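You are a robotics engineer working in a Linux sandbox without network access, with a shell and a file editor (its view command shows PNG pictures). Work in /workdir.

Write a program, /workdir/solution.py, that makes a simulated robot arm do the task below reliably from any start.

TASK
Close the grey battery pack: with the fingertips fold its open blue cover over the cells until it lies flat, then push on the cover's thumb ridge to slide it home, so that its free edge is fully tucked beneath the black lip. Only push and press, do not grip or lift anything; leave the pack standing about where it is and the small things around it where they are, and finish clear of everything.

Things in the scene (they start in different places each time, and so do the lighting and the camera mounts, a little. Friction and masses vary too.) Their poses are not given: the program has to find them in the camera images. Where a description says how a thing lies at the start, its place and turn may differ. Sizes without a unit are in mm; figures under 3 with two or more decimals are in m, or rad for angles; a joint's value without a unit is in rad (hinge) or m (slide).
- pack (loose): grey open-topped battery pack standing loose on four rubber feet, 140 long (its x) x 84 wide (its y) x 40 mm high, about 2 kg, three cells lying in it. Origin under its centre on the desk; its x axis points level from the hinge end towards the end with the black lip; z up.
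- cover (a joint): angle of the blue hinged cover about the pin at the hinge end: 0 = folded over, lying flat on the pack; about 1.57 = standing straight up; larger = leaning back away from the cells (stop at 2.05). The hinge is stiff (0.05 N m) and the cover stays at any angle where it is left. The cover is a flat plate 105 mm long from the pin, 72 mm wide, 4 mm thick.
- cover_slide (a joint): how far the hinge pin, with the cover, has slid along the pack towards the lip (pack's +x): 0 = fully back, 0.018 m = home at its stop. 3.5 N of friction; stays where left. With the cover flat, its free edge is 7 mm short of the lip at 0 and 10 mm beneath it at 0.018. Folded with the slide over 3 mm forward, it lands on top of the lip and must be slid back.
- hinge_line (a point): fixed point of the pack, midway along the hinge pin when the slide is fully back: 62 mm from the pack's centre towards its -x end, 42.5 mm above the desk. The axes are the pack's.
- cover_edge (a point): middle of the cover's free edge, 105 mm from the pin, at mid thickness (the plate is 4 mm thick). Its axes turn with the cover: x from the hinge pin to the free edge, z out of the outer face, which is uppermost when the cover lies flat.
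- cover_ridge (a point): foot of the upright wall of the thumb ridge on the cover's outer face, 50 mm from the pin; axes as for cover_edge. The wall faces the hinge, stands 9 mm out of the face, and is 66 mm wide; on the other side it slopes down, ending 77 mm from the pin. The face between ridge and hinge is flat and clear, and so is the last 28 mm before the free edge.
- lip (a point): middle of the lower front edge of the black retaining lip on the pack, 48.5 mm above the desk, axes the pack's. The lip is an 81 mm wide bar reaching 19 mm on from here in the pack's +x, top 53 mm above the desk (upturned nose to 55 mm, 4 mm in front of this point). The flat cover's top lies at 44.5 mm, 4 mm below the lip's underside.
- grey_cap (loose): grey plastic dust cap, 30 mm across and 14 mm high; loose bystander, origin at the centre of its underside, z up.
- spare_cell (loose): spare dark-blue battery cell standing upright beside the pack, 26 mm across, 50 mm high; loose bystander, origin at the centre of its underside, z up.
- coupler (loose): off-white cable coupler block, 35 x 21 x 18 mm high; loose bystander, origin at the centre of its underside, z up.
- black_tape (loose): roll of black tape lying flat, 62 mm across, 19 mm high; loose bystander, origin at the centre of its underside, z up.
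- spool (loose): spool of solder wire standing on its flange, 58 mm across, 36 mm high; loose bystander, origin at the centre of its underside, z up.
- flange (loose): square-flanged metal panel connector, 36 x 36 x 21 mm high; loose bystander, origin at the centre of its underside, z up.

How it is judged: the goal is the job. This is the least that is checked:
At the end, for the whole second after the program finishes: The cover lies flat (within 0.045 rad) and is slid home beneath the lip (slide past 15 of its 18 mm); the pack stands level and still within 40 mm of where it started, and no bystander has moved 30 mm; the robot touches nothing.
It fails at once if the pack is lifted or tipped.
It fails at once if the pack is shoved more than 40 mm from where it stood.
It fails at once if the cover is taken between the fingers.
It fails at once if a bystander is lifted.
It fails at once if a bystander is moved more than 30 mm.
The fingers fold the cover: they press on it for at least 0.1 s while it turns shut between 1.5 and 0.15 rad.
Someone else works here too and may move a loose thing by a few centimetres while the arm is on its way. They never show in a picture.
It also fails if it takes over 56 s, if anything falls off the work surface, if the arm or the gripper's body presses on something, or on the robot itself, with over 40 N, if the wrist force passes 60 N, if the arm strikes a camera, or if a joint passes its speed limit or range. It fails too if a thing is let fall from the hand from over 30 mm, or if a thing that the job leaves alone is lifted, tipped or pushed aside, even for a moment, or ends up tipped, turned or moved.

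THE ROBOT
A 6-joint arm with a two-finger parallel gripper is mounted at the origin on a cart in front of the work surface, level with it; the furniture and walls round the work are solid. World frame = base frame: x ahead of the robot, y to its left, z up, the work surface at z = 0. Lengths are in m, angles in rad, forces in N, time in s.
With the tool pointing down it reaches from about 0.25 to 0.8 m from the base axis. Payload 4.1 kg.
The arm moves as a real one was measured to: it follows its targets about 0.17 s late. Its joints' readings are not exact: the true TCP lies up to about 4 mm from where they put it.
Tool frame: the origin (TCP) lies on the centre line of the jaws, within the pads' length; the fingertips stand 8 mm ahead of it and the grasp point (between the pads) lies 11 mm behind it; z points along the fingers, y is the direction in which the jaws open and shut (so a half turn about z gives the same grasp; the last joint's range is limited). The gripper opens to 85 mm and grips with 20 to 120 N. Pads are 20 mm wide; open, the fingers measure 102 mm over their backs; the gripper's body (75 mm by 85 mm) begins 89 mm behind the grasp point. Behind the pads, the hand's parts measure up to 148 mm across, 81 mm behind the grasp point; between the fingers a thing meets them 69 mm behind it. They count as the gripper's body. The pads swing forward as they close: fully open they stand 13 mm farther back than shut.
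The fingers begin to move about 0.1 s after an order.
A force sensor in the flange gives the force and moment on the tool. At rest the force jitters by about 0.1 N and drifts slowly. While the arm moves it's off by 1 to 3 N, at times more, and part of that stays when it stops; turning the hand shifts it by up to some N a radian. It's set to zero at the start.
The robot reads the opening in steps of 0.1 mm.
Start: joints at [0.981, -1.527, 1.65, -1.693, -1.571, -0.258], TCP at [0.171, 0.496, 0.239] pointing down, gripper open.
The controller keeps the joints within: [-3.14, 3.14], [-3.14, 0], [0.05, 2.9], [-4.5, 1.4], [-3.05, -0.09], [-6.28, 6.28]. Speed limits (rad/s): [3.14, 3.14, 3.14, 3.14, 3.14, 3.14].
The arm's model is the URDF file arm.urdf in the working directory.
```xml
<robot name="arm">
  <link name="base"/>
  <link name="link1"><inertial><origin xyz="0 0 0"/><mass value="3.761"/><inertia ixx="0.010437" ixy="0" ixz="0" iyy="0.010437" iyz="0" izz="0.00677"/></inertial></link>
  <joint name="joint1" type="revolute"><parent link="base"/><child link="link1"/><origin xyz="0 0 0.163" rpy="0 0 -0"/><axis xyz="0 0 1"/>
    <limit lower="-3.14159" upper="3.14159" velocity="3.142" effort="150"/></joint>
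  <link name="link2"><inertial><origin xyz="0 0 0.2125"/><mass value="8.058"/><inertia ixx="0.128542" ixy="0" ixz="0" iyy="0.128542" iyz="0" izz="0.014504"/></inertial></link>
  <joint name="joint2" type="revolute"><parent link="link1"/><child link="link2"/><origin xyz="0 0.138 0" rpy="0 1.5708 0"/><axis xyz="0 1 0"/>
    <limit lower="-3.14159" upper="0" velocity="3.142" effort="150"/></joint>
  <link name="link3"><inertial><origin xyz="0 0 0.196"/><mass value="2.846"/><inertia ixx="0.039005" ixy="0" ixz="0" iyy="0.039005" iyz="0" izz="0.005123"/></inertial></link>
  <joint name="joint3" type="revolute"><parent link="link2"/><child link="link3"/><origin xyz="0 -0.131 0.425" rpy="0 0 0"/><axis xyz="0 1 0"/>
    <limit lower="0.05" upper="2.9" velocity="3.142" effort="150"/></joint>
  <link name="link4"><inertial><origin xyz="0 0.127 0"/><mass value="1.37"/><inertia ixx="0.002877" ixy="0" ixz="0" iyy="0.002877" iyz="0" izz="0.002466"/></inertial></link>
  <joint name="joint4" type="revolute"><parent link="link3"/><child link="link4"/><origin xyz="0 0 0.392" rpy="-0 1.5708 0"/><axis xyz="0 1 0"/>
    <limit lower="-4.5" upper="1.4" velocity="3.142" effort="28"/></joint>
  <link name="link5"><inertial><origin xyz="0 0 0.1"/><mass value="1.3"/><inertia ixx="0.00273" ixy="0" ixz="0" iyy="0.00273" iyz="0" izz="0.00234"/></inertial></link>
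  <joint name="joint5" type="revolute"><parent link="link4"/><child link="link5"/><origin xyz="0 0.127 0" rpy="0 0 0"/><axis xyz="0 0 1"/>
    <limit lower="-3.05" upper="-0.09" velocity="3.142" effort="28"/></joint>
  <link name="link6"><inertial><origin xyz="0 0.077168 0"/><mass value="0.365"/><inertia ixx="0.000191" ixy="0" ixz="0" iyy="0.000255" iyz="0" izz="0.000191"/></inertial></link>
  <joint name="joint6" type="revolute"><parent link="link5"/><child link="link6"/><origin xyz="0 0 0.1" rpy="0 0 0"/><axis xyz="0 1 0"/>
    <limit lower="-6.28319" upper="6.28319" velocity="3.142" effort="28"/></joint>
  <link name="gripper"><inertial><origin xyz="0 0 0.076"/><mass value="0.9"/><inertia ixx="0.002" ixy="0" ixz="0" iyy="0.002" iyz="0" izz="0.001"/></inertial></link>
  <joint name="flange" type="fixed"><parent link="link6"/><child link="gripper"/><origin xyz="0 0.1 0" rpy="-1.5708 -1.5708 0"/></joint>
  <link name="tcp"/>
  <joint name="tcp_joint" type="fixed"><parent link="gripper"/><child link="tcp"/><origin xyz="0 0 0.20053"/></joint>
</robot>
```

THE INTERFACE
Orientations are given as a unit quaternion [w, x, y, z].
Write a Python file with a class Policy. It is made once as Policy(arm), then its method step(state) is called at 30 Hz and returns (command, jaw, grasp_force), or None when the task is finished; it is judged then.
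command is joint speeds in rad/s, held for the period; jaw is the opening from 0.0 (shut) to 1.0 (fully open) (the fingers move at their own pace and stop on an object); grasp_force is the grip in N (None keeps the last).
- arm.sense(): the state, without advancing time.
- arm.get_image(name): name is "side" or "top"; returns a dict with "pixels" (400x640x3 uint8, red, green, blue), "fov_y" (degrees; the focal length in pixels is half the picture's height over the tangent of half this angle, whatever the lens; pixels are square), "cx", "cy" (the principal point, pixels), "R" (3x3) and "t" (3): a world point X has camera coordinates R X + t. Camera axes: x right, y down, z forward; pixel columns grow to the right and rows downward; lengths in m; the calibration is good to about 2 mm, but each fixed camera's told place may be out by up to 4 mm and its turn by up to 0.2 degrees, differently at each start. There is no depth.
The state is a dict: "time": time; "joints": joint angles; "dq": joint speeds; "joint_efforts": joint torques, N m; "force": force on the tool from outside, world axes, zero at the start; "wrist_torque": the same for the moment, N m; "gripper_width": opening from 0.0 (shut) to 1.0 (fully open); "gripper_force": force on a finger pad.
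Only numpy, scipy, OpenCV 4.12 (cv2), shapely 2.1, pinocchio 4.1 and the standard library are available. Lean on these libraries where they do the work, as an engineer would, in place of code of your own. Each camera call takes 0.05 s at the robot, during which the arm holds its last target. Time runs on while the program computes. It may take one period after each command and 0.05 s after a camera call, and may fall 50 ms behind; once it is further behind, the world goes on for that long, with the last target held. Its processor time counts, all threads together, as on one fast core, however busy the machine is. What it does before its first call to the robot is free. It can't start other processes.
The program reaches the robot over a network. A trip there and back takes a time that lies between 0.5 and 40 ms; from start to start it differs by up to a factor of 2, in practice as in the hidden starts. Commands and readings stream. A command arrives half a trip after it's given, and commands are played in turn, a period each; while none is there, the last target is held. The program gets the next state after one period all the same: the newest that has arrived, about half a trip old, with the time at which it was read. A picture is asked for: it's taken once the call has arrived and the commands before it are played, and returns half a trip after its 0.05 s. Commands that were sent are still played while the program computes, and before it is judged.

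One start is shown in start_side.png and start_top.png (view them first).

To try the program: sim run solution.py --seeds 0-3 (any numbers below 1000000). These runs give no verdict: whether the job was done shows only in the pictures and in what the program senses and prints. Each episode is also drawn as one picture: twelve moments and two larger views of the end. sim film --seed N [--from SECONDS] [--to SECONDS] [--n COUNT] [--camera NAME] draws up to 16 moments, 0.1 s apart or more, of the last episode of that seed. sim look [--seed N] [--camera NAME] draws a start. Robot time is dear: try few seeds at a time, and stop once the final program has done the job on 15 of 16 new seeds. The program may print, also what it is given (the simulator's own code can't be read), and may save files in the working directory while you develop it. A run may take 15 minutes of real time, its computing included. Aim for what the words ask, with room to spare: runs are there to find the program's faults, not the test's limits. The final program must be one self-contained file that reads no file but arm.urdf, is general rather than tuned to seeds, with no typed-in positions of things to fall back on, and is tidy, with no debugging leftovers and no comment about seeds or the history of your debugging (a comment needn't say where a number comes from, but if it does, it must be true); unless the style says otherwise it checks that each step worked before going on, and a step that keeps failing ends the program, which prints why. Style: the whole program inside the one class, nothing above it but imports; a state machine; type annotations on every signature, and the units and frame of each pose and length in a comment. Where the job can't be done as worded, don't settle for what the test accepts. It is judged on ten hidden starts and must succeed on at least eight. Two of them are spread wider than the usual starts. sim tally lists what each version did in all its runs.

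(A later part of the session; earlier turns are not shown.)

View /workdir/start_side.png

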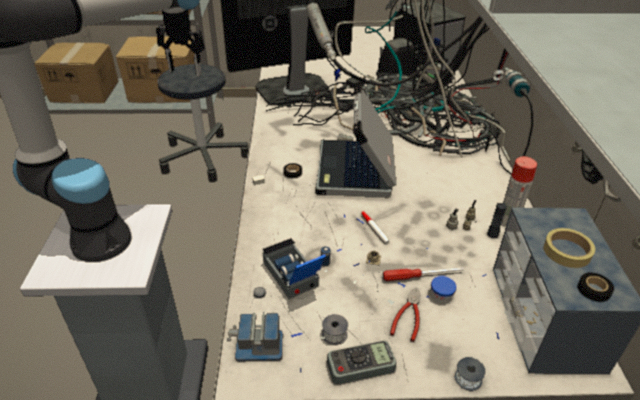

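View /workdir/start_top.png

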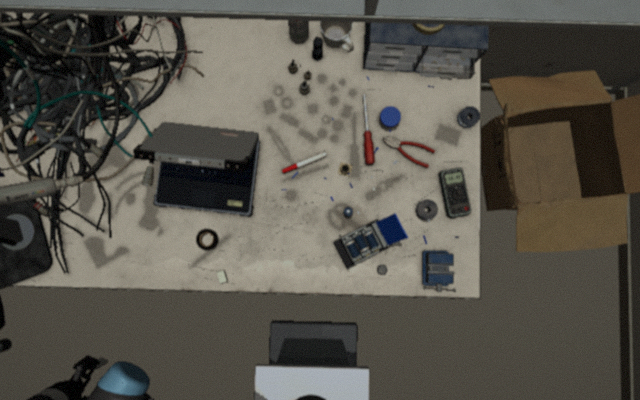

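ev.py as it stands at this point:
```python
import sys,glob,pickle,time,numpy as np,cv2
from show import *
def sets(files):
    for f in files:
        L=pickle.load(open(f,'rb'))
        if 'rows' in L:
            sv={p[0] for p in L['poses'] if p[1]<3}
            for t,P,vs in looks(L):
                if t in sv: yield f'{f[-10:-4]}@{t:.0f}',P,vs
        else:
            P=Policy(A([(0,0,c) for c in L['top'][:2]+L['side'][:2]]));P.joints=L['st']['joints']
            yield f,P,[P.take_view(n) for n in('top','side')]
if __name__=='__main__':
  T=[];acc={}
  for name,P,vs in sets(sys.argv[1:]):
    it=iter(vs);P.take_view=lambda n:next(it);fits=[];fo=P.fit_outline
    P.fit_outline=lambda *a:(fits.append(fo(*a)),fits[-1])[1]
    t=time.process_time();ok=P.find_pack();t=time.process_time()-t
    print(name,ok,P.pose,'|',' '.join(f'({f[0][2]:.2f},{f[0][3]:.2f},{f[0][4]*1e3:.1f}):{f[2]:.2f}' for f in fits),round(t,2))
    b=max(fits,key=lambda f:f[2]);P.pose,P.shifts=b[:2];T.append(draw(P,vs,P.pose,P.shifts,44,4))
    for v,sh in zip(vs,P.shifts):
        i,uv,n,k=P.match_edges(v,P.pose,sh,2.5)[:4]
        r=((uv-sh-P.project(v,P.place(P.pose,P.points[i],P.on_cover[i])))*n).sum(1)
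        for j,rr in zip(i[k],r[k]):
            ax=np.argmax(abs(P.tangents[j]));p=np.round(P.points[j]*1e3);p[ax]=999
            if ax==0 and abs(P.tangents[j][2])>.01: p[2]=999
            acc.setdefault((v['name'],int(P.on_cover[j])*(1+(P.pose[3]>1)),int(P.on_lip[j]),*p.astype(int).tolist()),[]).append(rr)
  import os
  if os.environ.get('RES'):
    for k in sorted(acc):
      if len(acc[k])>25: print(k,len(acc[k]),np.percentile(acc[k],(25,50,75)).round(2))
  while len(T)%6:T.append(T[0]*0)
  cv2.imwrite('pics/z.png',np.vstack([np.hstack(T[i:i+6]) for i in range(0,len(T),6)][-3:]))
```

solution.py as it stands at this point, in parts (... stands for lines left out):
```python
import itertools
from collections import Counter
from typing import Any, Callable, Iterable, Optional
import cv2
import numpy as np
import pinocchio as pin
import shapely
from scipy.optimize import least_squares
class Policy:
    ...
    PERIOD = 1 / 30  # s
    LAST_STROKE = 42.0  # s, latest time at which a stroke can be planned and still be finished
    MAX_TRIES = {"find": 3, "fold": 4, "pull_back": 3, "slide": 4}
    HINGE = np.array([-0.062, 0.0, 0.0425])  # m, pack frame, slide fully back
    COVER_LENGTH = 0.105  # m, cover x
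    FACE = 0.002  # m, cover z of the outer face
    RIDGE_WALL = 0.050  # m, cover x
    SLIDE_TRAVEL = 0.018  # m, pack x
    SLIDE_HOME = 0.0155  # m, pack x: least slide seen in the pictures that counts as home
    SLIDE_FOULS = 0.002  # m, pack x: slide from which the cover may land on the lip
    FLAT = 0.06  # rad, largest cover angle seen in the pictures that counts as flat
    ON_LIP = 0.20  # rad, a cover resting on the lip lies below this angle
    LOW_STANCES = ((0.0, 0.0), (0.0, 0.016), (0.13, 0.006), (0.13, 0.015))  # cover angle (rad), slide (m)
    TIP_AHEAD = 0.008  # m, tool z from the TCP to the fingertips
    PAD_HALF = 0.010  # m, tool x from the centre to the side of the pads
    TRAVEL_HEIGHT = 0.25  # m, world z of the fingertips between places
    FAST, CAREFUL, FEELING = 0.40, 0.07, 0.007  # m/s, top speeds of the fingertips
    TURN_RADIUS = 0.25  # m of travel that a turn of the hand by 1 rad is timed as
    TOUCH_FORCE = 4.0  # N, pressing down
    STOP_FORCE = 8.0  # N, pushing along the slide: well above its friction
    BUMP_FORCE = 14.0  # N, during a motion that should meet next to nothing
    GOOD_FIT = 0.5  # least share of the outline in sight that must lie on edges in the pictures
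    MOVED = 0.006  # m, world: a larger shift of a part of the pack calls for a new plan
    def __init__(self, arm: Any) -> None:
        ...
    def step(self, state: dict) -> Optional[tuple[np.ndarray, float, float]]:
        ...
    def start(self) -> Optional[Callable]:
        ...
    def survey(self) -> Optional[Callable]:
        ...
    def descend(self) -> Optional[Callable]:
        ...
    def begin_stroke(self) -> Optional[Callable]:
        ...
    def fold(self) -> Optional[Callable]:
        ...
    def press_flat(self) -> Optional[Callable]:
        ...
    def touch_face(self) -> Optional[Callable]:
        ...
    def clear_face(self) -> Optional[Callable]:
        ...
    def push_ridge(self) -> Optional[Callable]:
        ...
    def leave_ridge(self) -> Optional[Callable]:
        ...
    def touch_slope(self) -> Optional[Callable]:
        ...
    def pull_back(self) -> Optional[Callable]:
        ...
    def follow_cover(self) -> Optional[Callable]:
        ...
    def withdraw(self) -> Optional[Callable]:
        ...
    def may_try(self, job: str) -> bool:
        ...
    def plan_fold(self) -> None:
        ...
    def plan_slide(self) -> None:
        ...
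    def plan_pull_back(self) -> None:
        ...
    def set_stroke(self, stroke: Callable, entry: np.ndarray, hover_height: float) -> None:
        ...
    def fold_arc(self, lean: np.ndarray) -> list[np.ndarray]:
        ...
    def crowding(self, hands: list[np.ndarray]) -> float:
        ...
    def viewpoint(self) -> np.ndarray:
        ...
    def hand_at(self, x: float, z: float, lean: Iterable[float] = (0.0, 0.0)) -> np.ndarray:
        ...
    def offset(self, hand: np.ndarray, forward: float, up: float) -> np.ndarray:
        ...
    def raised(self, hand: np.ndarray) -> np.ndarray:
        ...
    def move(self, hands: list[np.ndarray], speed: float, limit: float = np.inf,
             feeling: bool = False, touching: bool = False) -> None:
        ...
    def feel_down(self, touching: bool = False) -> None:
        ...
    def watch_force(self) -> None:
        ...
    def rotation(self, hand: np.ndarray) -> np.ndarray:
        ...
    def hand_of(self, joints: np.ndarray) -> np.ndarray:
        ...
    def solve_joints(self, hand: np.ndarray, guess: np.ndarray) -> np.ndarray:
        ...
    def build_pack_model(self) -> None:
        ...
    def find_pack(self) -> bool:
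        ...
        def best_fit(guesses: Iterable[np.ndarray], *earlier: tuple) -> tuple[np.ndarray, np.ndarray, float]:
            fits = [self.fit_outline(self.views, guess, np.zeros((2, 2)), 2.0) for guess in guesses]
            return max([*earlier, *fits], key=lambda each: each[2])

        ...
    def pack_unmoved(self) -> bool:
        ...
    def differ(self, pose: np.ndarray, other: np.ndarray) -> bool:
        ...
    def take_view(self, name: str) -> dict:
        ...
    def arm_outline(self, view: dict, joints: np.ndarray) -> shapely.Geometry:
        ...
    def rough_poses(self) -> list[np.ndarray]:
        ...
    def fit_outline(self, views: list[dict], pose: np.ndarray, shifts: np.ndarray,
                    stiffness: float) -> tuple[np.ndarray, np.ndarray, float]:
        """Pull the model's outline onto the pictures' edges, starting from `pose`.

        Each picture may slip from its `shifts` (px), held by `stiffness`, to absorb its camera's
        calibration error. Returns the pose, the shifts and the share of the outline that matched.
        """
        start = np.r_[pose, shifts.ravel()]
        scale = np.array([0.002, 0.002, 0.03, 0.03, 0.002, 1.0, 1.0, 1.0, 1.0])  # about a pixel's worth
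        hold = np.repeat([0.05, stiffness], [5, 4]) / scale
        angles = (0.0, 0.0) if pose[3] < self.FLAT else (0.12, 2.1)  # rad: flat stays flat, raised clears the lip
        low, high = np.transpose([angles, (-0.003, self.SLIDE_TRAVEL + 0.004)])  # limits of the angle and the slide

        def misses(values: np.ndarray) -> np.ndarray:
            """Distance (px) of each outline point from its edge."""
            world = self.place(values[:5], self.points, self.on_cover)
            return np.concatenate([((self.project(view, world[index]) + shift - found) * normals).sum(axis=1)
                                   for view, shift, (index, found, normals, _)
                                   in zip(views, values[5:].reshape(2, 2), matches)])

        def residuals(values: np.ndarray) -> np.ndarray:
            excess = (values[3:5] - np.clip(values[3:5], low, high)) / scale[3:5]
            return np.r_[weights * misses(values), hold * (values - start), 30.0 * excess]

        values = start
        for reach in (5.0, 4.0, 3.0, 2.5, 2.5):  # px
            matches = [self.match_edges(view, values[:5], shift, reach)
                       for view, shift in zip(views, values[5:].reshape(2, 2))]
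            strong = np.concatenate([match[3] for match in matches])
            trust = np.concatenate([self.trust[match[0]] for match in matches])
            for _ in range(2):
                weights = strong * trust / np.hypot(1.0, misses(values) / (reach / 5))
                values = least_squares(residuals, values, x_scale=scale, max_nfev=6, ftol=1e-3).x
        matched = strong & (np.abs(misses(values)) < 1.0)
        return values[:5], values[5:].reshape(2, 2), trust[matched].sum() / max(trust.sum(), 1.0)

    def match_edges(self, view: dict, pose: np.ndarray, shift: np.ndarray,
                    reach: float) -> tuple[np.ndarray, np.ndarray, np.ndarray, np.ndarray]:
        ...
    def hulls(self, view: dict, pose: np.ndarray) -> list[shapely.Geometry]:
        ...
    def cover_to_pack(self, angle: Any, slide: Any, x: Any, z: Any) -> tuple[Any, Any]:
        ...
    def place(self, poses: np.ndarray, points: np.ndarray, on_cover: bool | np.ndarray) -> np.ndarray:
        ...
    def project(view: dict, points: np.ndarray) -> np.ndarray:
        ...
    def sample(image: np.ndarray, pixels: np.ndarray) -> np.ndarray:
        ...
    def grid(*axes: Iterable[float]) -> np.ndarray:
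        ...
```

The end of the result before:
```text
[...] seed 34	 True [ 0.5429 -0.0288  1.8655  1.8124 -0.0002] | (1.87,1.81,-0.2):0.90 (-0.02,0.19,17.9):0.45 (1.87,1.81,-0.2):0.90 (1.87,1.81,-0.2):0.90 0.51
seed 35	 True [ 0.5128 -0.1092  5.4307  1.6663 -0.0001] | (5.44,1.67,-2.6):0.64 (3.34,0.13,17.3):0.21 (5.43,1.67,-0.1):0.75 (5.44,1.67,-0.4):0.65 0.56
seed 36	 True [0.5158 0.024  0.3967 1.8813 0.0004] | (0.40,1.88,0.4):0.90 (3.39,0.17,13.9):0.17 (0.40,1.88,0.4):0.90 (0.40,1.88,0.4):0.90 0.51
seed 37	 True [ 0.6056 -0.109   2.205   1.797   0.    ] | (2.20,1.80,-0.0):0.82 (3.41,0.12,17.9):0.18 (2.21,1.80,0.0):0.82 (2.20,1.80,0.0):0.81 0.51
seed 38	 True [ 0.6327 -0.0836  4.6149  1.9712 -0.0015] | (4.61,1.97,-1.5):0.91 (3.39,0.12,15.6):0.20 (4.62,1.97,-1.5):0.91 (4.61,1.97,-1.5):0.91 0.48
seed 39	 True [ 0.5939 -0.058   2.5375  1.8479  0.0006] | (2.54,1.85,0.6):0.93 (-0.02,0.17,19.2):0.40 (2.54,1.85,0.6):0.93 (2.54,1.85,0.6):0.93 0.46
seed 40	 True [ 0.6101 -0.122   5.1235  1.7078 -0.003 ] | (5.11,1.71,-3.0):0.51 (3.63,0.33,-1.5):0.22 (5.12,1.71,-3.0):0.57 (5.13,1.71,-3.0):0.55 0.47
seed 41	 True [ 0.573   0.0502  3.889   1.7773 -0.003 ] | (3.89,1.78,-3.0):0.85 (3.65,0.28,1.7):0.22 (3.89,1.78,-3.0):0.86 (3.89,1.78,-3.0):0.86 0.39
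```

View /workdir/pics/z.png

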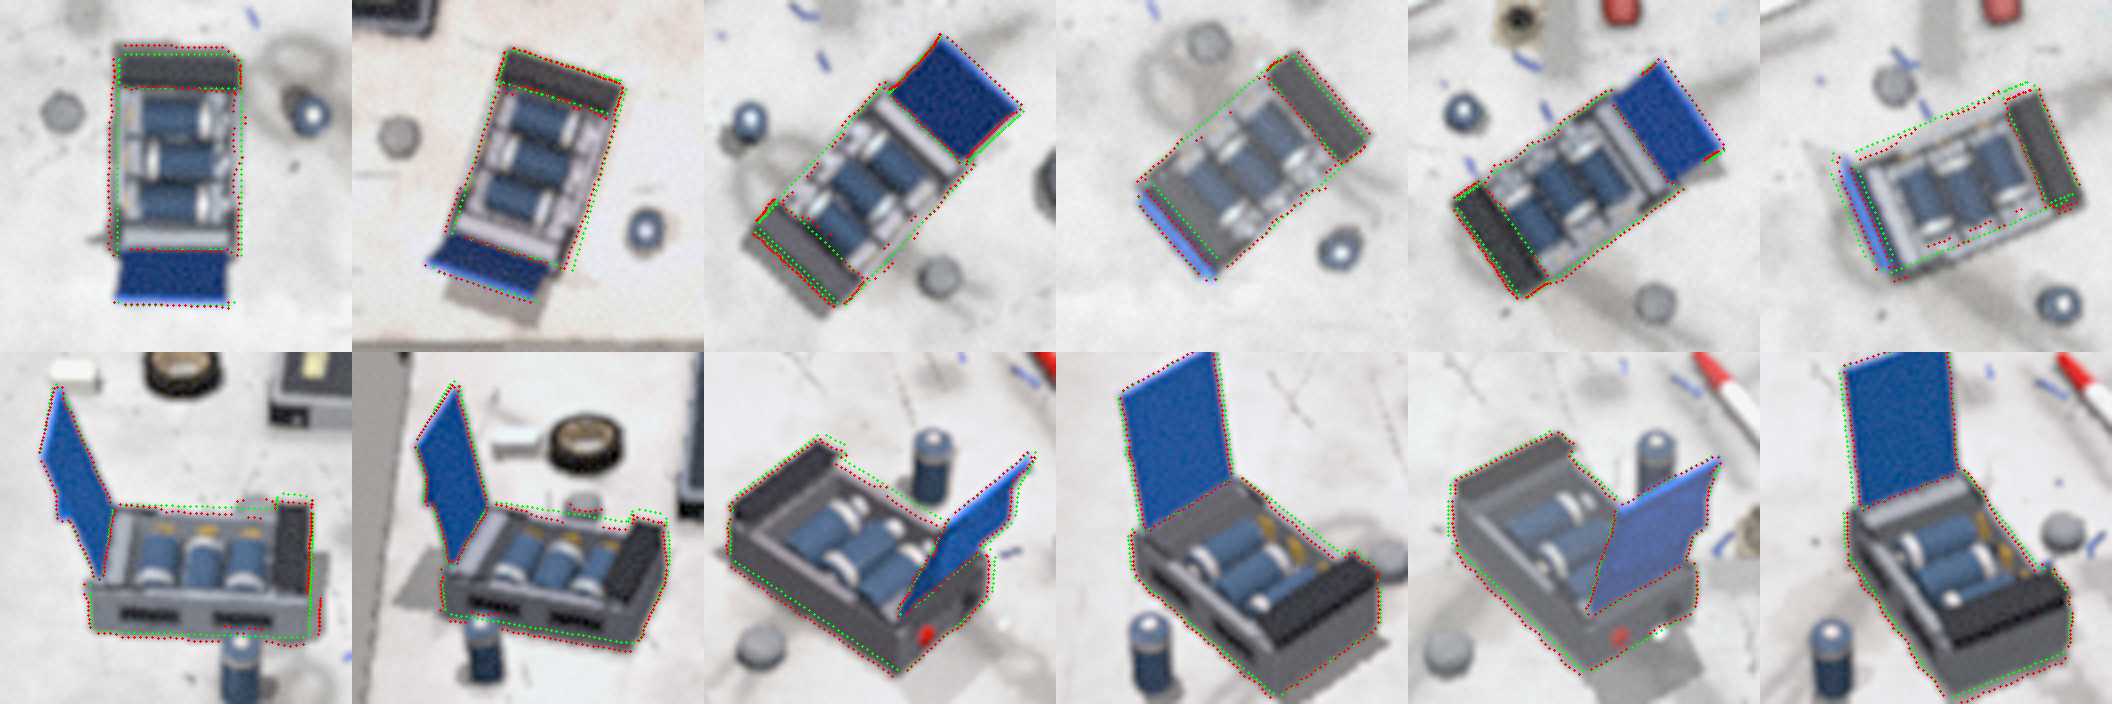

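```bash
cd /workdir; python3 - <<'E'
s=open('solution.py').read()
def rep(a,b):
    global s
    assert s.count(a)==1,a
    s=s.replace(a,b)
rep('''        hold = np.repeat([0.05, stiffness], [5, 4]) / scale
''','''        hold = np.repeat([0.05, stiffness], [5, 4]) / scale
        # Slips that only mimic a move of the pack are held firmly, so the cameras' errors are averaged.
        nudged = np.r_[pose[:2], self.HINGE[2]] + np.diag([0.002, 0.002, 0.0])  # m, world
        seen = np.hstack([self.project(view, nudged) for view in views])  # px
        mimics = seen[:2] - seen[2]
''')
rep("hold * (values - start), 30.0 * excess]","hold * (values - start),\n                         5.0 * mimics @ (values - start)[5:], 30.0 * excess]")
rep("np.zeros((2, 2)), 2.0)","np.zeros((2, 2)), 0.4)")
rep("for reach in (5.0, 4.0, 3.0, 2.5, 2.5)","for reach in (6.0, 5.0, 4.0, 3.0, 2.5, 2.5)")
open('solution.py','w').write(s)
E
export OMP_NUM_THREADS=1 OPENBLAS_NUM_THREADS=1; sed -i "s/print(name,ok,P.pose,/print(name,ok,P.pose,P.shifts.ravel().round(1),/" ev.py;  python3 ev.py $(cut -f2 map.txt) 2>&1| paste <(cut -f1 map.txt) - | sed 's/data.*pkl//' & python3 ev.py data/g*.pkl logs/*.pkl > o.txt 2>&1; wait; python3 ev.py $(grep -E 'seed (14|31|35|40|24|41)\s' map.txt | cut -f2) >/dev/null; sed 's/(-\?[0-9.]*,/(/g' o.txt | cut -c1-250
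```

View /workdir/pics/z.png

```text
seed 12	 True [ 0.5898 -0.061   3.7314  1.7611 -0.0015] [-0.4 -0.7 -0.6  0.6] | (3.73,1.76,-1.5):0.89 (3.75,0.12,22.0):0.44 (3.73,1.76,-1.5):0.89 (3.73,1.76,-1.5):0.90 1.05
seed 13	 True [0.468  0.1546 2.5176 1.6674 0.003 ] [ 0.2 -0.7 -0.8 -0.4] | (2.52,1.67,3.0):0.89 (3.33,0.12,17.0):0.23 (2.52,1.67,3.0):0.89 (2.52,1.67,3.0):0.89 0.78
seed 14	 True [ 0.5247  0.0134 -0.0371  1.8609 -0.0019] [-0.9  0.1  0.   1.4] | (-0.04,1.86,-1.9):0.80 (3.08,0.00,-3.0):0.25 (-0.04,1.86,-1.9):0.79 (-0.04,1.86,-1.9):0.80 0.88
seed 15	 True [ 0.495   0.      5.299   1.8443 -0.0009] [-0.4 -0.2 -0.2  0.6] | (5.30,1.84,-0.9):0.92 (-0.02,0.12,22.0):0.34 (5.30,1.84,-0.9):0.92 (5.30,1.84,-0.9):0.92 0.93
seed 16	 True [ 0.5083 -0.1301  2.4021  1.8582 -0.0014] [-0.3  0.1  0.1  0.4] | (2.40,1.86,-1.4):0.85 (3.06,-0.00,-3.0):0.27 (2.40,1.86,-1.4):0.85 (2.40,1.86,-1.4):0.85 0.83
seed 17	 True [ 0.5829 -0.056   0.0385  1.8285  0.0003] [-1.3  0.2  0.2  1.8] | (0.04,1.83,0.3):0.89 (3.44,-0.00,0.6):0.24 (0.04,1.83,0.3):0.89 (0.04,1.83,0.3):0.89 0.72
seed 18	 True [ 0.5691  0.0664  2.739   1.9433 -0.    ] [ 0.2 -0.7 -0.7 -0.3] | (2.74,1.94,-0.0):0.89 (2.74,0.12,-2.5):0.51 (2.74,1.94,-0.0):0.88 (2.74,1.94,-0.0):0.89 0.69
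seed 19	 True [ 0.5426 -0.0457  0.8931  1.7567 -0.0006] [-1.   0.3  0.2  1.3] | (0.89,1.76,-0.6):0.93 (3.07,0.27,6.8):0.17 (0.89,1.76,-0.6):0.93 (0.89,1.76,-0.6):0.93 0.91
seed 20	 True [ 0.5307 -0.124   4.8149  1.9147  0.    ] [-0.1  0.6  0.6  0.2] | (4.81,1.91,0.0):0.89 (3.07,1.14,11.1):0.29 (4.81,1.91,0.0):0.89 (4.81,1.91,0.0):0.89 0.87
seed 21	 True [ 0.5322  0.0173  3.028   1.7204 -0.0016] [-1.1 -1.4 -1.2  1.7] | (3.03,1.72,-1.6):0.85 (3.42,-0.00,1.9):0.21 (3.03,1.72,-1.6):0.85 (3.03,1.72,-1.6):0.85 0.89
seed 22	 True [ 0.5199 -0.1625  5.8361  1.8028 -0.0004] [ 0.4 -0.2 -0.2 -0.4] | (5.84,1.80,-0.4):0.90 (3.35,1.78,-3.0):0.21 (5.84,1.80,-0.4):0.90 (5.84,1.80,-0.4):0.90 0.95
seed 23	 True [ 0.6182 -0.0469  0.4583  1.8955  0.0012] [ 0.1 -0.5 -0.4 -0.1] | (0.46,1.90,1.2):0.94 (3.06,-0.00,-3.0):0.26 (0.46,1.90,1.2):0.94 (0.46,1.90,1.2):0.94 0.64
seed 24	 True [ 0.4775  0.1109  5.9657  1.7007 -0.0024] [-1.6  0.5  0.6  2.6] | (5.97,1.70,-2.4):0.83 (3.39,0.12,16.0):0.24 (5.96,1.70,-2.4):0.83 (5.97,1.70,-2.4):0.83 0.8
seed 25	 True [0.4522 0.0289 4.2433 1.7374 0.0001] [ 1.   0.7  0.6 -1.6] | (4.24,1.74,0.2):0.83 (3.50,0.12,5.0):0.23 (4.24,1.74,0.1):0.83 (4.24,1.74,0.1):0.83 0.53
seed 26	 True [ 0.5204  0.077   0.257   1.89   -0.001 ] [-0.6  0.2  0.2  0.9] | (0.26,1.89,-1.0):0.79 (3.35,0.12,16.2):0.22 (0.26,1.89,-1.0):0.81 (0.26,1.89,-1.0):0.80 0.63
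seed 27	 True [ 0.547  -0.0819  1.6088  1.9683 -0.001 ] [ 0.8 -0.2 -0.2 -0.9] | (1.61,1.97,-1.0):0.90 (1.59,0.00,2.8):0.64 (1.61,1.97,-1.0):0.90 (1.61,1.97,-1.0):0.90 0.73
seed 28	 True [ 0.5194 -0.0069  2.3659  1.916  -0.0003] [-0.6 -0.4 -0.4  0.9] | (2.37,1.92,-0.3):0.90 (3.02,-0.00,-3.0):0.21 (2.37,1.92,-0.3):0.90 (2.37,1.92,-0.3):0.90 0.9
seed 29	 True [ 0.5582 -0.0714  3.9376  1.6892 -0.0008] [ 0.   0.5  0.4 -0. ] | (3.94,1.69,-0.8):0.95 (3.51,0.12,10.1):0.21 (3.94,1.69,-0.8):0.95 (3.94,1.69,-0.8):0.95 0.88
seed 30	 True [ 0.6102  0.0034  2.8029  1.9146 -0.0004] [ 0.2  0.9  0.8 -0.3] | (2.80,1.91,-0.4):0.87 (3.51,0.13,7.7):0.22 (2.80,1.91,-0.4):0.87 (2.80,1.91,-0.4):0.87 0.97
seed 31	 True [ 0.5662 -0.1241  2.3937  1.9016 -0.0004] [-0.9 -2.  -1.7  1.2] | (2.39,1.90,-0.4):0.76 (3.06,-0.00,-2.1):0.27 (2.39,1.90,-0.4):0.76 (2.39,1.90,-0.4):0.76 1.03
seed 32	 True [ 0.5946  0.006   5.0886  1.9221 -0.0002] [-0.3  0.1  0.1  0.5] | (5.09,1.92,-0.2):0.97 (-0.03,0.12,22.0):0.36 (5.09,1.92,-0.2):0.97 (5.09,1.92,-0.2):0.97 0.84
seed 33	 True [ 0.5439  0.0414  2.6385  1.8558 -0.0006] [-0.1 -0.5 -0.5  0.2] | (2.64,1.86,-0.6):0.94 (3.36,0.12,17.3):0.21 (2.64,1.86,-0.6):0.94 (2.64,1.86,-0.6):0.94 0.88
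seed 34	 True [ 0.5428 -0.0288  1.8619  1.8126 -0.0004] [ 0.9  0.7  0.7 -1.2] | (1.86,1.81,-0.4):0.92 (-0.02,0.12,22.0):0.36 (1.86,1.81,-0.4):0.92 (1.86,1.81,-0.4):0.92 0.99
seed 35	 True [ 0.5123 -0.1098  5.4333  1.6689 -0.0002] [-0.4 -0.3 -0.3  0.5] | (5.43,1.67,-0.3):0.65 (3.37,0.12,16.2):0.20 (5.43,1.67,-0.2):0.66 (5.43,1.67,-0.3):0.65 0.89
seed 36	 True [0.516  0.0238 0.3959 1.8833 0.0004] [ 0.2  0.9  0.9 -0.3] | (0.40,1.88,0.4):0.92 (3.44,0.12,13.9):0.22 (0.40,1.88,0.4):0.91 (0.40,1.88,0.4):0.91 0.97
seed 37	 True [ 0.6056 -0.1092  2.2055  1.7968 -0.    ] [-0.3 -0.3 -0.3  0.5] | (2.21,1.80,-0.0):0.83 (3.40,0.12,16.5):0.25 (2.21,1.80,-0.0):0.83 (2.21,1.80,-0.0):0.83 0.89
seed 38	 True [ 0.6329 -0.0838  4.615   1.972  -0.0014] [ 0.1  0.7  0.6 -0.2] | (4.61,1.97,-1.4):0.89 (3.38,0.12,15.5):0.20 (4.62,1.97,-1.4):0.89 (4.62,1.97,-1.4):0.89 0.9
seed 39	 True [ 0.5939 -0.0582  2.5373  1.8473  0.0006] [ 0.  -0.2 -0.1  0. ] | (2.54,1.85,0.6):0.93 (-0.01,0.12,22.0):0.37 (2.54,1.85,0.6):0.93 (2.54,1.85,0.5):0.93 0.96
seed 40	 True [ 0.6059 -0.1234  5.1391  1.704   0.0007] [ 1.5  2.   1.7 -2.2] | (5.13,1.70,-3.0):0.61 (3.56,0.12,3.6):0.19 (5.13,1.70,-3.0):0.61 (5.14,1.70,0.7):0.65 0.74
seed 41	 True [ 0.5731  0.0502  3.894   1.7772 -0.003 ] [-0.1  0.4  0.4  0.2] | (3.89,1.78,-3.0):0.87 (3.67,0.27,1.1):0.24 (3.89,1.78,-3.0):0.87 (3.89,1.78,-3.0):0.88 0.61
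data/g0.pkl True [ 0.5626 -0.0844  0.794   1.9331  0.0014] [ 0.  -0.5 -0.5  0. ] | (1.93,1.4):0.84 (0.00,2.1):0.50 (1.93,1.4):0.84 (1.93,1.4):0.84 0.94
data/g1.pkl True [ 0.5633  0.0794  3.5338  1.875  -0.0024] [-0.7  1.   1.1  1.1] | (1.88,-2.4):0.90 (0.32,22.0):0.43 (1.88,-2.4):0.90 (1.88,-2.4):0.90 0.83
data/g10.pkl True [ 0.5213  0.0873  4.2707  1.9471 -0.003 ] [-0.7  0.3  0.4  1.2] | (1.95,-3.0):0.95 (1.29,3.1):0.31 (1.95,-3.0):0.95 (1.95,-3.0):0.95 0.77
data/g11.pkl True [ 0.4941 -0.0891  1.9087  1.6975  0.0005] [ 0.6  1.2  1.1 -0.8] | (1.70,0.5):0.90 (-0.00,-2.8):0.46 (1.70,0.5):0.90 (1.70,0.5):0.90 0.81
data/g2.pkl True [ 0.5445 -0.1003  3.0496  1.6743 -0.0007] [-0.7  0.3  0.3  0.9] | (1.67,-0.7):0.90 (0.00,-3.0):0.53 (1.67,-0.7):0.90 (1.67,-0.7):0.90 0.64
data/g3.pkl True [ 0.5646 -0.0555  1.1178  1.8634  0.0008] [ 0.5 -0.  -0.  -0.6] | (1.86,0.8):0.85 (1.17,13.1):0.29 (1.86,0.8):0.84 (1.86,0.8):0.85 0.58
data/g4.pkl True [ 0.4787 -0.0328  4.3314  1.8087 -0.0006] [-0.4  0.4  0.4  0.6] | (1.81,-0.6):0.95 (1.73,0.1):0.31 (1.81,-0.6):0.95 (1.81,-0.6):0.96 0.78
data/g5.pkl True [ 0.6243 -0.0914  0.515   1.9271  0.0003] [-0.2  0.3  0.3  0.3] | (1.93,0.3):0.91 (-0.00,-3.0):0.28 (1.93,0.3):0.92 (1.93,0.3):0.92 0.8
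data/g6.pkl True [0.4929 0.0361 1.1058 1.9972 0.0009] [ 0.6  1.   0.9 -0.9] | (2.00,0.9):0.92 (0.12,-0.4):0.22 (2.00,0.9):0.92 (2.00,0.9):0.92 0.89
data/g7.pkl True [ 0.5109 -0.0603  3.4013  1.9771 -0.0005] [-0.  -0.9 -0.8 -0. ] | (1.98,-0.5):0.90 (0.12,22.0):0.34 (1.98,-0.5):0.90 (1.98,-0.5):0.90 0.77
data/g8.pkl True [ 0.5139 -0.1249  5.6522  1.8221 -0.0001] [ 0.5 -0.5 -0.4 -0.7] | (1.82,-0.1):0.89 (0.27,1.8):0.21 (1.82,-0.1):0.89 (1.82,-0.1):0.89 0.68
data/g9.pkl True [ 0.4956 -0.1637  5.5693  1.8874  0.0007] [-0.  -1.7 -1.5  0. ] | (1.89,0.7):0.91 (-0.00,2.3):0.20 (1.89,0.7):0.91 (1.89,0.7):0.91 0.92
757235@0 True [ 0.5633  0.0794  3.5331  1.8739 -0.0025] [-0.7  1.   1.1  1.1] | (1.87,-2.5):0.90 (0.27,22.0):0.43 (1.87,-2.5):0.90 (1.87,-2.5):0.90 0.99
757235@13 True [ 0.5648  0.0793  3.5304 -0.      0.0012] [-0.8  0.9  0.9  1.3] | (-0.00,1.2):0.93 (-0.00,-3.0):0.23 (-0.00,1.2):0.93 (-0.00,1.2):0.93 (-0.00,1.2):0.93 (-0.00,1.2):0.93 (0.12,0.2):0.81 (0.12,0.2):0.81 1.4
757235@27 True [0.5639 0.0789 3.5303 0.     0.0176] [-0.8  0.9  1.   1.3] | (0.00,17.6):0.92 (-0.00,-3.0):0.24 (0.00,17.6):0.92 (0.00,17.6):0.92 (0.00,17.6):0.92 (0.00,17.6):0.92 (0.12,2.9):0.73 (0.33,16.7):0.69 1.31
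025692@0 True [ 0.5626 -0.0844  0.7941  1.9328  0.0014] [ 0.  -0.5 -0.5  0. ] | (1.93,1.4):0.84 (0.00,-0.2):0.50 (1.93,1.4):0.84 (1.93,1.4):0.84 0.95
025692@13 True [ 0.5612 -0.0837  0.801  -0.      0.0031] [ 0.2 -1.  -0.9 -0.1] | (0.12,3.4):0.78 (-0.00,-3.0):0.24 (0.12,3.4):0.78 (0.12,3.4):0.78 (-0.00,3.1):0.87 (-0.00,3.1):0.87 (0.12,3.4):0.78 (0.12,3.4):0.78 1.5
025692@26 True [ 0.5616 -0.0835  0.8025  0.      0.0212] [ 0.2 -0.9 -0.8 -0.2] | (0.00,21.2):0.93 (0.00,-3.0):0.17 (0.00,21.2):0.93 (0.00,21.2):0.93 (0.00,21.0):0.93 (0.00,21.2):0.93 (0.12,3.3):0.70 (0.12,20.4):0.65 1.38
025692@30 True [ 0.5615 -0.0835  0.8033  0.      0.0212] [ 0.2 -0.9 -0.8 -0.2] | (0.00,21.2):0.92 (0.00,-3.0):0.18 (0.00,21.2):0.92 (0.00,21.2):0.92 (0.00,21.0):0.92 (0.00,21.2):0.92 (0.12,3.2):0.69 (0.12,20.4):0.65 1.43
025692@33 True [ 0.5615 -0.0835  0.8034  0.      0.0212] [ 0.2 -0.9 -0.8 -0.2] | (0.00,21.2):0.92 (1.13,11.0):0.32 (0.00,21.2):0.92 (0.00,21.2):0.92 (0.00,21.0):0.92 (0.00,21.2):0.92 (0.12,3.3):0.71 (0.12,20.4):0.65 1.44
025692@37 True [ 0.5615 -0.0835  0.8027  0.      0.0211] [ 0.2 -0.9 -0.8 -0.2] | (0.00,21.3):0.92 (-0.00,-3.0):0.25 (0.00,21.3):0.92 (0.00,21.3):0.92 (0.00,21.1):0.93 (0.00,21.3):0.92 (0.12,3.3):0.70 (0.12,20.4):0.66 1.45
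348303@0 True [ 0.4788 -0.0328  4.3312  1.8088 -0.0005] [-0.4  0.4  0.4  0.6] | (1.81,-0.5):0.95 (1.72,-0.4):0.32 (1.81,-0.6):0.95 (1.81,-0.6):0.95 0.86
348303@11 True [ 0.4787 -0.0323  4.3314  0.      0.0026] [-0.4  0.4  0.4  0.5] | (0.00,2.6):0.95 (1.78,4.6):0.24 (0.00,2.6):0.95 (0.00,2.6):0.95 (0.00,2.6):0.95 (0.00,2.6):0.95 (0.12,2.4):0.95 (0.12,2.4):0.95 1.34
348303@25 True [ 0.4786 -0.0327  4.3327  0.      0.0192] [-0.4  0.4  0.4  0.6] | (0.25,19.8):0.75 (1.72,-0.2):0.32 (0.25,19.8):0.76 (0.25,19.8):0.76 (0.00,19.2):0.96 (0.00,19.2):0.96 (0.23,6.4):0.75 (0.25,19.8):0.76 1.23
223176@0 True [ 0.5646 -0.0556  1.119   1.8636  0.0008] [ 0.5 -0.1 -0.1 -0.6] | (1.86,0.8):0.84 (1.19,15.0):0.30 (1.86,0.8):0.84 (1.86,0.8):0.84 0.83
223176@13 True [ 0.5639 -0.0571  1.1288 -0.0001  0.004 ] [ 0.7 -0.4 -0.3 -0.8] | (0.12,2.1):0.79 (1.17,13.6):0.31 (0.12,2.1):0.79 (0.12,2.1):0.79 (-0.00,4.0):0.92 (-0.00,4.0):0.92 (0.12,2.1):0.79 (0.12,2.2):0.79 1.33
223176@25 True [ 0.564  -0.0571  1.1281 -0.      0.0216] [ 0.7 -0.3 -0.3 -1. ] | (0.12,4.6):0.71 (1.16,12.3):0.27 (0.12,2.0):0.69 (0.12,2.0):0.69 (-0.00,21.6):0.91 (-0.00,21.6):0.91 (0.12,2.0):0.69 (0.12,19.2):0.69 1.38
536034@0 True [ 0.6244 -0.0915  0.516   1.9268  0.0003] [-0.2  0.3  0.3  0.3] | (1.93,0.3):0.91 (1.17,11.4):0.33 (1.93,0.3):0.91 (1.93,0.3):0.91 0.61
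536034@12 True [ 0.6238 -0.0926  0.521  -0.0001  0.0027] [ 0.4 -0.2 -0.2 -0.4] | (-0.00,2.7):0.92 (-0.00,-3.0):0.29 (-0.00,2.7):0.92 (-0.00,2.7):0.92 (-0.00,2.7):0.92 (-0.00,2.7):0.92 (0.12,1.2):0.72 (0.12,1.2):0.72 1.04
536034@26 True [ 0.6246 -0.0921  0.5227  0.      0.0192] [ 0.3 -0.3 -0.3 -0.4] | (0.00,19.2):0.88 (1.17,11.6):0.35 (0.00,19.2):0.88 (0.00,19.2):0.88 (0.00,19.1):0.87 (0.00,19.2):0.88 (0.12,3.0):0.67 (0.12,19.2):0.62 1.21
813574@0 True [ 0.5445 -0.1005  3.0489  1.6742 -0.0007] [-0.7  0.3  0.3  0.9] | (1.67,-0.7):0.90 (0.00,-3.0):0.17 (1.67,-0.7):0.90 (1.67,-0.7):0.90 0.84
813574@12 True [ 0.545  -0.1     3.052   0.      0.0023] [0.  0.5 0.4 0. ] | (0.00,2.3):0.92 (-0.00,-3.0):0.20 (0.00,2.3):0.92 (0.00,2.3):0.92 (0.00,2.3):0.92 (0.00,2.3):0.92 (0.12,1.6):0.85 (0.12,1.6):0.85 1.27
813574@26 True [ 0.5445 -0.1     3.0581  0.      0.0193] [0.  0.5 0.4 0. ] | (0.00,19.3):0.91 (0.00,-3.0):0.17 (0.00,19.3):0.91 (0.00,19.3):0.91 (0.00,19.3):0.91 (0.00,19.3):0.91 (0.12,4.1):0.73 (0.12,19.3):0.66 1.38
813574@30 True [ 0.5445 -0.1     3.0581  0.      0.0193] [0.  0.5 0.4 0. ] | (0.00,19.3):0.91 (0.00,-3.0):0.14 (0.00,19.3):0.91 (0.00,19.3):0.91 (0.00,19.3):0.91 (0.00,19.3):0.91 (0.12,4.1):0.72 (0.12,19.2):0.67 1.45
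813574@40 True [ 0.5445 -0.1     3.0553  0.      0.0192] [-0.   0.5  0.4  0. ] | (0.00,19.2):0.91 (0.00,-3.0):0.22 (0.00,19.2):0.91 (0.00,19.2):0.91 (0.00,19.1):0.91 (0.00,19.2):0.91 (0.12,4.1):0.73 (0.12,19.1):0.66 1.5
190370@0 True [ 0.4788 -0.0328  4.3312  1.8088 -0.0005] [-0.4  0.4  0.4  0.6] | (1.81,-0.5):0.95 (1.72,-0.4):0.32 (1.81,-0.6):0.95 (1.81,-0.6):0.95 0.85
190370@10 True [ 0.4794 -0.0326  4.3264  1.0361  0.0062] [-0.3  0.6  0.6  0.5] | (1.04,6.2):0.93 (1.78,4.6):0.25 (1.04,6.2):0.93 (1.04,6.2):0.93 0.88
190370@18 True [ 0.4792 -0.0323  4.332   0.1467  0.0061] [-0.3  0.6  0.5  0.5] | (0.00,5.4):0.92 (1.72,-0.5):0.32 (0.00,5.4):0.92 (0.00,5.4):0.92 (0.00,5.4):0.92 (0.00,5.4):0.92 (0.15,6.1):0.97 (0.15,6.1):0.97 1.12
190370@28 True [ 0.4793 -0.0326  4.334   0.1199  0.0053] [-0.4  0.6  0.6  0.6] | (0.00,5.0):0.95 (1.73,-0.1):0.30 (0.00,5.0):0.95 (0.00,5.0):0.95 (0.00,5.0):0.95 (0.00,5.0):0.95 (0.12,5.3):0.96 (0.12,5.3):0.96 0.97
190370@38 True [ 0.4787 -0.0324  4.332   0.      0.0018] [-0.4  0.4  0.4  0.6] | (0.00,1.8):0.96 (1.72,-0.4):0.32 (0.00,1.8):0.96 (0.00,1.8):0.96 (0.00,1.8):0.96 (0.00,1.8):0.96 (0.12,1.5):0.95 (0.12,1.5):0.95 1.22
190370@53 True [ 0.4786 -0.0327  4.332   0.      0.0192] [-0.4  0.4  0.4  0.6] | (0.25,19.8):0.74 (1.72,-0.6):0.32 (0.25,19.7):0.76 (0.25,19.8):0.76 (0.00,19.2):0.96 (0.00,19.2):0.96 (0.23,6.5):0.73 (0.25,19.7):0.76 1.15
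235088@0 True [ 0.6244 -0.0915  0.516   1.9268  0.0003] [-0.2  0.3  0.3  0.3] | (1.93,0.3):0.91 (1.17,11.4):0.33 (1.93,0.3):0.91 (1.93,0.3):0.91 0.82
235088@11 True [ 0.6243 -0.0924  0.5181  0.9815  0.0097] [ 0.2 -0.3 -0.3 -0.2] | (0.98,9.7):0.93 (1.09,3.9):0.35 (0.98,9.7):0.92 (0.98,9.7):0.92 0.83
235088@19 True [ 0.6243 -0.0924  0.5213  0.1368  0.0103] [ 0.4 -0.2 -0.2 -0.4] | (0.14,10.3):0.92 (-0.00,-3.0):0.28 (0.14,10.3):0.92 (0.14,10.3):0.92 (0.00,8.7):0.68 (0.00,8.8):0.68 (0.14,10.3):0.92 (0.14,10.3):0.92 1.23
235088@29 True [ 0.6246 -0.0924  0.519   0.12    0.0054] [ 0.2 -0.2 -0.2 -0.2] | (0.12,5.4):0.93 (-0.00,-3.0):0.27 (0.12,5.4):0.93 (0.12,5.4):0.93 (0.00,4.9):0.83 (0.00,4.9):0.83 (0.12,5.4):0.93 (0.12,5.4):0.93 1.25
235088@40 True [ 0.6237 -0.0927  0.5218 -0.0001  0.0024] [ 0.4 -0.2 -0.2 -0.4] | (-0.00,2.4):0.92 (-0.00,-3.0):0.28 (-0.00,2.4):0.92 (-0.00,2.4):0.92 (-0.00,2.4):0.92 (-0.00,2.4):0.92 (0.12,0.8):0.73 (0.12,0.8):0.73 1.33
235088@54 True [ 0.6246 -0.092   0.5222  0.      0.0192] [ 0.3 -0.3 -0.3 -0.4] | (0.00,19.2):0.88 (1.17,10.9):0.32 (0.00,19.2):0.88 (0.00,19.2):0.88 (0.00,19.1):0.88 (0.00,19.2):0.88 (0.12,3.0):0.67 (0.12,19.0):0.62 1.42
270006@0 True [ 0.4957 -0.1637  5.5713  1.887   0.0007] [ 0.  -1.7 -1.5 -0. ] | (1.89,0.7):0.91 (-0.00,2.8):0.22 (1.89,0.7):0.91 (1.89,0.7):0.91 0.91
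270006@5 True [ 0.4956 -0.1639  5.5708  1.8863  0.0007] [-0.  -1.7 -1.5 -0. ] | (1.89,0.7):0.91 (-0.00,2.2):0.21 (1.89,0.7):0.91 (1.89,0.6):0.91 0.82
270006@17 True [ 0.4953 -0.1635  5.5651  0.      0.0035] [ 0.1 -1.8 -1.5 -0.2] | (0.00,3.5):0.92 (-0.00,2.7):0.21 (0.00,3.5):0.92 (0.00,3.5):0.92 (0.00,3.5):0.92 (0.00,3.5):0.92 (0.12,2.3):0.81 (0.12,2.3):0.82 1.16
270006@21 True [ 0.4952 -0.1635  5.5663 -0.      0.0035] [ 0.2 -1.8 -1.6 -0.2] | (-0.00,3.5):0.92 (-0.00,2.4):0.20 (-0.00,3.5):0.92 (-0.00,3.5):0.92 (-0.00,3.5):0.92 (-0.00,3.5):0.92 (0.12,2.3):0.83 (0.12,2.3):0.83 1.24
270006@35 True [ 0.4956 -0.1638  5.5653  0.      0.0201] [ 0.1 -1.8 -1.5 -0.2] | (0.00,20.1):0.92 (-0.00,2.3):0.21 (0.00,20.1):0.92 (0.00,20.1):0.92 (0.00,20.1):0.92 (0.00,20.1):0.92 (0.12,3.7):0.68 (0.28,4.8):0.60 1.29
609557@0 True [ 0.6244 -0.0915  0.516   1.9268  0.0003] [-0.2  0.3  0.3  0.3] | (1.93,0.3):0.91 (1.17,11.4):0.33 (1.93,0.3):0.91 (1.93,0.3):0.91 0.79
609557@11 True [ 0.6243 -0.0924  0.5181  0.9815  0.0097] [ 0.2 -0.3 -0.3 -0.2] | (0.98,9.7):0.93 (1.09,3.9):0.35 (0.98,9.7):0.92 (0.98,9.7):0.92 0.72
609557@19 True [ 0.6243 -0.0924  0.5213  0.1368  0.0103] [ 0.4 -0.2 -0.2 -0.4] | (0.14,10.3):0.92 (-0.00,-3.0):0.28 (0.14,10.3):0.92 (0.14,10.3):0.92 (0.00,8.7):0.68 (0.00,8.8):0.68 (0.14,10.3):0.92 (0.14,10.3):0.92 1.35
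609557@35 True [ 0.6237 -0.0927  0.5212 -0.0001  0.0025] [ 0.4 -0.2 -0.2 -0.4] | (-0.00,2.5):0.92 (-0.00,-3.0):0.30 (-0.00,2.5):0.92 (-0.00,2.5):0.92 (-0.00,2.5):0.92 (-0.00,2.5):0.92 (0.12,0.8):0.72 (0.12,0.8):0.72 1.25
609557@48 True [ 0.6246 -0.0921  0.522   0.      0.0191] [ 0.3 -0.3 -0.3 -0.4] | (0.00,19.1):0.88 (1.17,10.2):0.30 (0.00,19.1):0.88 (0.00,19.1):0.88 (0.00,19.1):0.87 (0.00,19.1):0.88 (0.12,3.0):0.67 (0.12,18.9):0.60 1.09
262916@0 True [ 0.4788 -0.0328  4.3312  1.8088 -0.0005] [-0.4  0.4  0.4  0.6] | (1.81,-0.5):0.95 (1.72,-0.4):0.32 (1.81,-0.6):0.95 (1.81,-0.6):0.95 0.73
262916@10 True [ 0.4794 -0.0326  4.3269  1.0346  0.006 ] [-0.3  0.6  0.6  0.5] | (1.03,6.0):0.92 (1.72,-0.6):0.32 (1.03,6.0):0.92 (1.03,6.0):0.92 0.86
262916@18 True [ 0.4791 -0.0324  4.3322  0.1498  0.0062] [-0.3  0.6  0.5  0.5] | (0.00,5.4):0.91 (1.79,5.2):0.22 (0.00,5.4):0.91 (0.00,5.4):0.91 (0.00,5.4):0.91 (0.00,5.4):0.91 (0.15,6.2):0.97 (0.15,6.2):0.97 1.29
262916@30 True [ 0.4787 -0.0324  4.3326  0.      0.0017] [-0.4  0.4  0.4  0.6] | (0.00,1.7):0.96 (1.72,-0.4):0.34 (0.00,1.7):0.96 (0.00,1.7):0.96 (0.00,1.7):0.96 (0.00,1.7):0.96 (0.12,1.5):0.95 (0.12,1.5):0.95 1.24
262916@44 True [ 0.4785 -0.0328  4.3318  0.      0.0191] [-0.4  0.4  0.4  0.6] | (0.24,14.1):0.72 (1.77,3.8):0.24 (0.25,19.6):0.76 (0.25,19.6):0.76 (0.00,19.1):0.96 (0.00,19.1):0.96 (0.23,6.5):0.72 (0.25,19.6):0.76 1.5
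```

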